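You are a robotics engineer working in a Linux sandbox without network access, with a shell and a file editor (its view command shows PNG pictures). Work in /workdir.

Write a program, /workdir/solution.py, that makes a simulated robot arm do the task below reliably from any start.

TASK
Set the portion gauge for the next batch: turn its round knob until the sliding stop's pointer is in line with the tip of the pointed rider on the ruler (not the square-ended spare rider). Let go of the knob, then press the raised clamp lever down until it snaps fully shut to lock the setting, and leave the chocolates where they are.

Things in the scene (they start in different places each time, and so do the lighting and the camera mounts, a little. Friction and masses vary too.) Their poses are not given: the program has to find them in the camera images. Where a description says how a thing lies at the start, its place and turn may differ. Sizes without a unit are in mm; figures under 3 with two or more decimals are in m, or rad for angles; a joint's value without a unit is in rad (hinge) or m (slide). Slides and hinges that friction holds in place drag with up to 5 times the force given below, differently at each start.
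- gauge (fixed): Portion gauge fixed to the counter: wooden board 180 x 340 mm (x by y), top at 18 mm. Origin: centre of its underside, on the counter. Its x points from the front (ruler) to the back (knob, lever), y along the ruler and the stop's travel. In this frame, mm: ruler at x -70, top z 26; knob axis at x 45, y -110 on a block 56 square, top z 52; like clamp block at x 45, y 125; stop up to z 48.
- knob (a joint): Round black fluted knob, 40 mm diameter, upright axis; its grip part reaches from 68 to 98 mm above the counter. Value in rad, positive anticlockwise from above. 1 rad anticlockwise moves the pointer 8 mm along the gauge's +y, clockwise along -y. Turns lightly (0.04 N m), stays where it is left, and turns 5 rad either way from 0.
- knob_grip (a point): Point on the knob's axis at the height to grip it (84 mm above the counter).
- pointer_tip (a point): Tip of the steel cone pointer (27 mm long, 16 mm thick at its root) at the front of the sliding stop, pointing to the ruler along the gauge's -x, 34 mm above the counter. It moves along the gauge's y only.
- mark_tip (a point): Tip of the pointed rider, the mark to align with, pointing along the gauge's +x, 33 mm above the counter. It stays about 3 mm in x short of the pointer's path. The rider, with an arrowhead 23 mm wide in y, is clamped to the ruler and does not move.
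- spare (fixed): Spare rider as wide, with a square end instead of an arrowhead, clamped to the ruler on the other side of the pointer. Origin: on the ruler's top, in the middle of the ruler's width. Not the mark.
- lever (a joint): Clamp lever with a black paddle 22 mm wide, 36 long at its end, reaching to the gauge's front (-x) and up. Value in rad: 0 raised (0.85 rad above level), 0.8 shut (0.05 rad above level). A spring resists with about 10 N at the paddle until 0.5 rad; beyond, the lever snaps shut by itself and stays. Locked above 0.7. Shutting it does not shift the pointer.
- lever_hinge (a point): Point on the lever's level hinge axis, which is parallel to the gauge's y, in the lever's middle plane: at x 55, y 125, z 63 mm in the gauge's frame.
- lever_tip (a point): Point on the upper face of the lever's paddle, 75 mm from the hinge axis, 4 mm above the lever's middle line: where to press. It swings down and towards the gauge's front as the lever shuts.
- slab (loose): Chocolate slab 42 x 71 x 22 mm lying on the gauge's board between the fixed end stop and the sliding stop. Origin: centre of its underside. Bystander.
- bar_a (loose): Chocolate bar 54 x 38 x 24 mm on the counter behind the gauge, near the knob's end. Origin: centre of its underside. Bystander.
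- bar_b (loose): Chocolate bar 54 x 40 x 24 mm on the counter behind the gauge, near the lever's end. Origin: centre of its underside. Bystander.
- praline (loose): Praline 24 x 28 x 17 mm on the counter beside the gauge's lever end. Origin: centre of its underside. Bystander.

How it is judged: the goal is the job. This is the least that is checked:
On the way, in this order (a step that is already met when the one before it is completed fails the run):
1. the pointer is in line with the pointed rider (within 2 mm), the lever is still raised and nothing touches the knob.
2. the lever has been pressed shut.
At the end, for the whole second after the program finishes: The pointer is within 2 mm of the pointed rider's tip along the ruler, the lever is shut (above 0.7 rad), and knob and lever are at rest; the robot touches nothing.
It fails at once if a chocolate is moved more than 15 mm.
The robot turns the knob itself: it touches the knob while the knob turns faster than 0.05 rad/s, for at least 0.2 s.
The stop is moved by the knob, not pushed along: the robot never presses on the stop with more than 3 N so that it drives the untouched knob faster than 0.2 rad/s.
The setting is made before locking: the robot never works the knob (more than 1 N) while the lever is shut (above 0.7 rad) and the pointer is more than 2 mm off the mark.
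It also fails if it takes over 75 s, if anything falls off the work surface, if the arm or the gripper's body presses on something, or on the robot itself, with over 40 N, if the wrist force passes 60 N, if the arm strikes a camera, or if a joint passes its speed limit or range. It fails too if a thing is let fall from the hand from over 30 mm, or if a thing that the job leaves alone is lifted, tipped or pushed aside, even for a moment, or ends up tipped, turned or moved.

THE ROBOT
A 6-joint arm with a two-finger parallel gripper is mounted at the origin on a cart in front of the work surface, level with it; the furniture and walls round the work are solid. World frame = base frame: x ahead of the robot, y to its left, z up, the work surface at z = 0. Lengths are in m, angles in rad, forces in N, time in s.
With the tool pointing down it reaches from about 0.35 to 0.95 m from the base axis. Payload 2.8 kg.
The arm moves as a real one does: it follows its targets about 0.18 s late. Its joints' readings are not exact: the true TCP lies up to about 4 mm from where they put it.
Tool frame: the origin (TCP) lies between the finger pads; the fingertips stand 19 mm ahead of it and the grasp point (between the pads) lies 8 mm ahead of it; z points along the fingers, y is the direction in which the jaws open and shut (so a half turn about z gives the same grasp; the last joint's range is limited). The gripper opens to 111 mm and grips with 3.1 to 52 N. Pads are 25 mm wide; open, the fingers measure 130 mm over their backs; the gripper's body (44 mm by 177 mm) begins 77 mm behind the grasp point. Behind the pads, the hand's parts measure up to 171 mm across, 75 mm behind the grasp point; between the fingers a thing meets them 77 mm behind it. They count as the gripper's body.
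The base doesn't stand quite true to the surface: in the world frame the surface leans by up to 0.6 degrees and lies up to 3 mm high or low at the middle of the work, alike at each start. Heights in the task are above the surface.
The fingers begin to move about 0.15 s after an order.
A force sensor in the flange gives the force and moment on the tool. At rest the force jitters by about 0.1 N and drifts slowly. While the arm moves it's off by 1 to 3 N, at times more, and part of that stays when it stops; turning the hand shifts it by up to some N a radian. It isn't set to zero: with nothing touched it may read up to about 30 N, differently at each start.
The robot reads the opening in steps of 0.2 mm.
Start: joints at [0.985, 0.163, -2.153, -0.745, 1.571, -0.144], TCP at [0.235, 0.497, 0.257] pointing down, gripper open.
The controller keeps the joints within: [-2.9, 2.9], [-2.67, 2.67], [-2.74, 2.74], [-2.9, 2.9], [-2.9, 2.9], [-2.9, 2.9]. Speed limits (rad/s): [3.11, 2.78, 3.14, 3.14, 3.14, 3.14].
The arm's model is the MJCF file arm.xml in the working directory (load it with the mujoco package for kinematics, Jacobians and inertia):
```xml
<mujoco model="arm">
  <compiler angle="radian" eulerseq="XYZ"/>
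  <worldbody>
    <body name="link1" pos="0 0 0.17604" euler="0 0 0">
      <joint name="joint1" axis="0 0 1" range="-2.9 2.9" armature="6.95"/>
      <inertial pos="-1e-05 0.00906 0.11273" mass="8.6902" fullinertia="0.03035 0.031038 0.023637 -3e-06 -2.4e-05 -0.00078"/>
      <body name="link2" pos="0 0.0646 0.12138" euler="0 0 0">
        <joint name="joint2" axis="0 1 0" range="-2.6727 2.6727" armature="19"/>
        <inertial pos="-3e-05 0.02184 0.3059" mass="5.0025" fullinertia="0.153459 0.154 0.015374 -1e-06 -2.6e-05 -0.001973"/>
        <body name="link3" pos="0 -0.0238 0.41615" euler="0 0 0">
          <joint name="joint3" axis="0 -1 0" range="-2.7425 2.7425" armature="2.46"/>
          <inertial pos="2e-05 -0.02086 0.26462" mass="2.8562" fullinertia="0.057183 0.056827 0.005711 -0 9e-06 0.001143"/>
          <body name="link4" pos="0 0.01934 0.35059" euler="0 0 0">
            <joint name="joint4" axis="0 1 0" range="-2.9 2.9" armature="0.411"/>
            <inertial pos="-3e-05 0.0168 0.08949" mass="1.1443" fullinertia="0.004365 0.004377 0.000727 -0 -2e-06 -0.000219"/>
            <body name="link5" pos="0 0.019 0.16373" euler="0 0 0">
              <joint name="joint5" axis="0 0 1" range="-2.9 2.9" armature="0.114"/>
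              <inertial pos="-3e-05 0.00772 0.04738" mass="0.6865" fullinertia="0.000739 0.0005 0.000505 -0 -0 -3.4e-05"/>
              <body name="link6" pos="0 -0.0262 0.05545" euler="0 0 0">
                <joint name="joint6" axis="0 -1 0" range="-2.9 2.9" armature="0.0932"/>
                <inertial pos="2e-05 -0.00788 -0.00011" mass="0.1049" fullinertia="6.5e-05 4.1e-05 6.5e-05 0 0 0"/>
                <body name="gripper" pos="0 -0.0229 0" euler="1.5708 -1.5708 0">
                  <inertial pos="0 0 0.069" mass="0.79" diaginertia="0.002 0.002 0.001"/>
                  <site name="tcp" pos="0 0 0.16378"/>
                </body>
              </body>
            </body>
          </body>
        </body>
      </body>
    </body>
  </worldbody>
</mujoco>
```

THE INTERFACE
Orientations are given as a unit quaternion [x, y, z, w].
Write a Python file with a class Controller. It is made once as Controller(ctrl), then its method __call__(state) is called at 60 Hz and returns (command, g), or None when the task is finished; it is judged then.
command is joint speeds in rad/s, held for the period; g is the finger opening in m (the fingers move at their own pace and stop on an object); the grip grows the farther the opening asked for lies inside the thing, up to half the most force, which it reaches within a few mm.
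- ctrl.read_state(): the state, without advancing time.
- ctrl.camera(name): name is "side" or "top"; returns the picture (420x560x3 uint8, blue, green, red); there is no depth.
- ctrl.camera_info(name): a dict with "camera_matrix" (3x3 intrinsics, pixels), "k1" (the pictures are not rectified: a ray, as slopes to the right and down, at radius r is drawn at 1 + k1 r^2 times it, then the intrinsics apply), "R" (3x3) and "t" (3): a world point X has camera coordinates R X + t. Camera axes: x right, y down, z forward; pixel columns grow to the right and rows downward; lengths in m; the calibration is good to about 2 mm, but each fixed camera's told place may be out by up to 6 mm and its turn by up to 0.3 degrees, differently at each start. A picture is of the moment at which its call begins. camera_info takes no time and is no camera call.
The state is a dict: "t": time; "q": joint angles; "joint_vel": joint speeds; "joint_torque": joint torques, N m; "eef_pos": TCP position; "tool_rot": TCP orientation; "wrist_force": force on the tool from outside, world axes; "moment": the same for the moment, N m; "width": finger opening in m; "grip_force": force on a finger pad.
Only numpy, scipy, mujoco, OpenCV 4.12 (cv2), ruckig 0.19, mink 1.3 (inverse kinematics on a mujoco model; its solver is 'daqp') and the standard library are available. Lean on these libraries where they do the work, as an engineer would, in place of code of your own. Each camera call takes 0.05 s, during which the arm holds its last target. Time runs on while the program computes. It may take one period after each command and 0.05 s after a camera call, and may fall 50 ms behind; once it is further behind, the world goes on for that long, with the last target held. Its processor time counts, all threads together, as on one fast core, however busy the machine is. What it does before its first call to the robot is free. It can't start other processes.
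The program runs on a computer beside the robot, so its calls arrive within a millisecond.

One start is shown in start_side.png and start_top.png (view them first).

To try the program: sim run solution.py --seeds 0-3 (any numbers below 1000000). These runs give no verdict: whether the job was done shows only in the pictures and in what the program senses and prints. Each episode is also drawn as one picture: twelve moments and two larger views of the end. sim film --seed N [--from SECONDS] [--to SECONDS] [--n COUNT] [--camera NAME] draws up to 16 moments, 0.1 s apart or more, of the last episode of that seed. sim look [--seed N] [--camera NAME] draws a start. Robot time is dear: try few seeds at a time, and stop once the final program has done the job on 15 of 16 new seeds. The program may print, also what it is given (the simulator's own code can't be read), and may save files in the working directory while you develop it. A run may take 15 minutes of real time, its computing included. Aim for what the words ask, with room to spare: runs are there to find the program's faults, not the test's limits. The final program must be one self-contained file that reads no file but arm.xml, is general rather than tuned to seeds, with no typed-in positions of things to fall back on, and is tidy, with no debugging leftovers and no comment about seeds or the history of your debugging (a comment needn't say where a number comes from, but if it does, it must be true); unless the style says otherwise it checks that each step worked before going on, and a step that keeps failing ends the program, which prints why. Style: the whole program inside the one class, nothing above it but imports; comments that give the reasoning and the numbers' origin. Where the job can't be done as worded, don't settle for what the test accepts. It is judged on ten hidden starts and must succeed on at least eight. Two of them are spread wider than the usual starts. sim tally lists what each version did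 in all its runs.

View /workdir/start_side.png

View /workdir/start_top.png

```bash
cd /workdir; ls -la; cat arm.xml | head -5; sim --help; sim run --help; sim look --help; sim film --help; nproc
```

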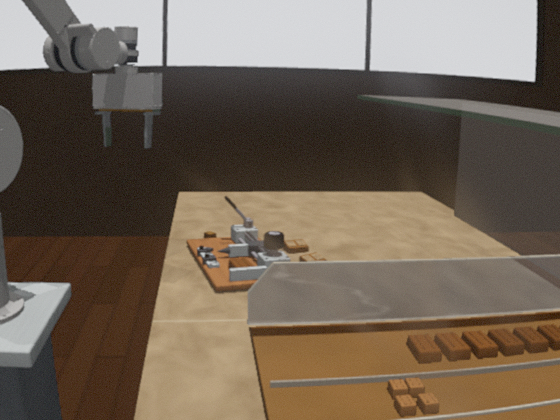

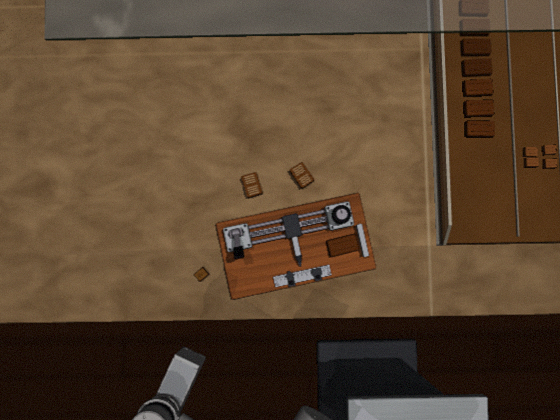

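```text
total 800
drwxr-xr-x  3 agent agent   4096 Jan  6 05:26 .
drwxr-xr-x 23 root  root    4096 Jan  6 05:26 ..
-rw-r--r--  1 agent agent   2086 Jan  1  1970 arm.xml
drwxr-xr-x  2 agent agent   4096 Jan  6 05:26 pics
-rw-r--r--  1 agent agent 391648 Jan  1  1970 start_side.png
-rw-r--r--  1 agent agent 405585 Jan  1  1970 start_top.png
<mujoco model="arm">
  <compiler angle="radian" eulerseq="XYZ"/>
  <worldbody>
    <body name="link1" pos="0 0 0.17604" euler="0 0 0">
      <joint name="joint1" axis="0 0 1" range="-2.9 2.9" armature="6.95"/>
usage: sim [-h] {run,look,film,tally} ...

positional arguments:
  {run,look,film,tally}

options:
  -h, --help            show this help message and exit
usage: sim run [-h] [--seeds SEEDS] [--film] program

positional arguments:
  program

options:
  -h, --help     show this help message and exit
  --seeds SEEDS
  --film
usage: sim look [-h] [--seed SEED] [--camera CAMERA]

options:
  -h, --help       show this help message and exit
  --seed SEED
  --camera CAMERA
usage: sim film [-h] [--seed SEED] [--from START] [--to STOP] [--n N]
                [--camera CAMERA]

options:
  -h, --help       show this help message and exit
  --seed SEED
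  --from START
  --to STOP
  --n N
  --camera CAMERA
4
```

```bash
cd /workdir; mkdir -p dev data; cat > dev/grab.py <<'E'
import numpy as np, cv2, pickle, os, time
class Controller:
    def __init__(s, ctrl):
        d={}
        for n in ('top','side'):
            d[n]=[ctrl.camera(n) for _ in range(6)]
            d[n+'_info']=ctrl.camera_info(n)
        d['state']=ctrl.read_state()
        k=len(os.listdir('/workdir/data'))
        pickle.dump(d,open(f'/workdir/data/g{k}.pkl','wb'))
        print(k,d['top_info'],d['side_info'],d['state'])
    def __call__(s,st): return None
E
time sim run dev/grab.py --seeds 0-1; ls data pics
python -c "
import cv2
a=cv2.imread('start_top.png')[150:320,180:400]; cv2.imwrite('dev/a.png',cv2.resize(a,None,fx=6,fy=6,interpolation=cv2.INTER_CUBIC))
a=cv2.imread('start_side.png')[180:310,170:350]; cv2.imwrite('dev/b.png',cv2.resize(a,None,fx=7,fy=7,interpolation=cv2.INTER_CUBIC))"
```

View /workdir/dev/a.png

View /workdir/dev/b.png

```text
seed 0: ran (1.9 s)
  peaks (forces smoothed over 0.04 s; joint_speed as a share of its limit): {'wrist_N': 0.02, 'joint_speed': 0.0}
  printed:
    0 {'camera_matrix': array([[604.17703828,   0.        , 275.96734314],
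           [  0.        , 604.17703828, 207.3842626 ],
           [  0.        ,   0.        ,   1.        ]]), 'k1': -0.020533392343807938, 'R': array([[ 0.00269585, -0.99999159,  0.00309033],
           [-0.99758194, -0.00290395, -0.06943952],
           [ 0.06944791, -0.00289565, -0.99758138]]), 't': array([0.33158117, 0.57879646, 1.37407367])} {'camera_matrix': array([[592.15746124,   0.        , 271.98017998],
           [  0.        , 592.15746124, 214.54166365],
           [  0.        ,   0.        ,   1.        ]]), 'k1': -0.2508412167774382, 'R': array([[ 0.99373526, -0.10803818, -0.02860031],
           [-0.05208984, -0.22133237, -0.97380626],
           [ 0.09887808,  0.96919541, -0.22557347]]), 't': array([-0.51554303,  0.19649894,  0.97880655])} {'t': 0.6, 'q': array([ 0.98460296,  0.16307991, -2.15383167, -0.7444955 ,  1.57080274,
           -0.14439559]), 'joint_vel': array([ 3.17544748e-04,  1.49189209e-04, -7.69779435e-04, -3.18885080e-04,
           -4.19440524e-05, -2.51501654e-04]), 'joint_torque': array([-1.30997092e-01, -2.27568498e+01,  1.65784441e+01, -4.37445319e+00,
            8.46691044e-04,  7.72258812e-04]), 'eef_pos': array([0.23492527, 0.49683564, 0.25683634]), 'tool_rot': array([ 8.44856314e-01,  5.34992666e-01, -7.40764922e-04,  3.27384138e-04]), 'wrist_force': array([  4.07802135,   7.06512858, -12.17996587]), 'moment': array([ 0.17236878, -0.22630626, -0.08055458]), 'grip_force': 0.0, 'width': 0.111033}
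seed 1: ran (1.9 s)
  peaks (forces smoothed over 0.04 s; joint_speed as a share of its limit): {'wrist_N': 0.02, 'joint_speed': 0.0}
  printed:
    1 {'camera_matrix': array([[604.17703828,   0.        , 275.96734314],
           [  0.        , 604.17703828, 207.3842626 ],
           [  0.        ,   0.        ,   1.        ]]), 'k1': -0.020533392343807938, 'R': array([[-0.01925489, -0.99978884,  0.00717825],
           [-0.99880708,  0.01891275, -0.04501926],
           [ 0.04487399, -0.00803652, -0.99896033]]), 't': array([0.32564129, 0.53734638, 1.38503738])} {'camera_matrix': array([[592.15746124,   0.        , 271.98017998],
           [  0.        , 592.15746124, 214.54166365],
           [  0.        ,   0.        ,   1.        ]]), 'k1': -0.2508412167774382, 'R': array([[ 0.99543972, -0.09382765, -0.0172084 ],
           [-0.04080713, -0.25578746, -0.96587139],
           [ 0.08622375,  0.96216898, -0.25844984]]), 't': array([-0.52392562,  0.17973641,  0.99010766])} {'t': 0.6, 'q': array([ 0.98459924,  0.16308433, -2.15382816, -0.74448739,  1.57079906,
           -0.14440328]), 'joint_vel': array([-2.56814899e-04,  5.72931108e-04,  6.79707281e-04,  4.64173252e-05,
            1.62479197e-05,  1.94735760e-04]), 'joint_torque': array([-1.38822259e-01, -2.27935000e+01,  1.65975434e+01, -4.38148159e+00,
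           -7.28124829e-03, -2.70606323e-02]), 'eef_pos': array([0.23492759, 0.49683406, 0.25683383]), 'tool_rot': array([ 8.44855250e-01,  5.34994339e-01, -7.44135123e-04,  3.30901838e-04]), 'wrist_force': array([ 0.91428091, -7.53300399, -3.02912369]), 'moment': array([-0.07271483,  0.03648068, -0.09118532]), 'grip_force': 0.0, 'width': 0.111033}
2 run
data:
g0.pkl
g1.pkl

pics:

real	0m6.874s
user	0m0.030s
sys	0m0.004s
```

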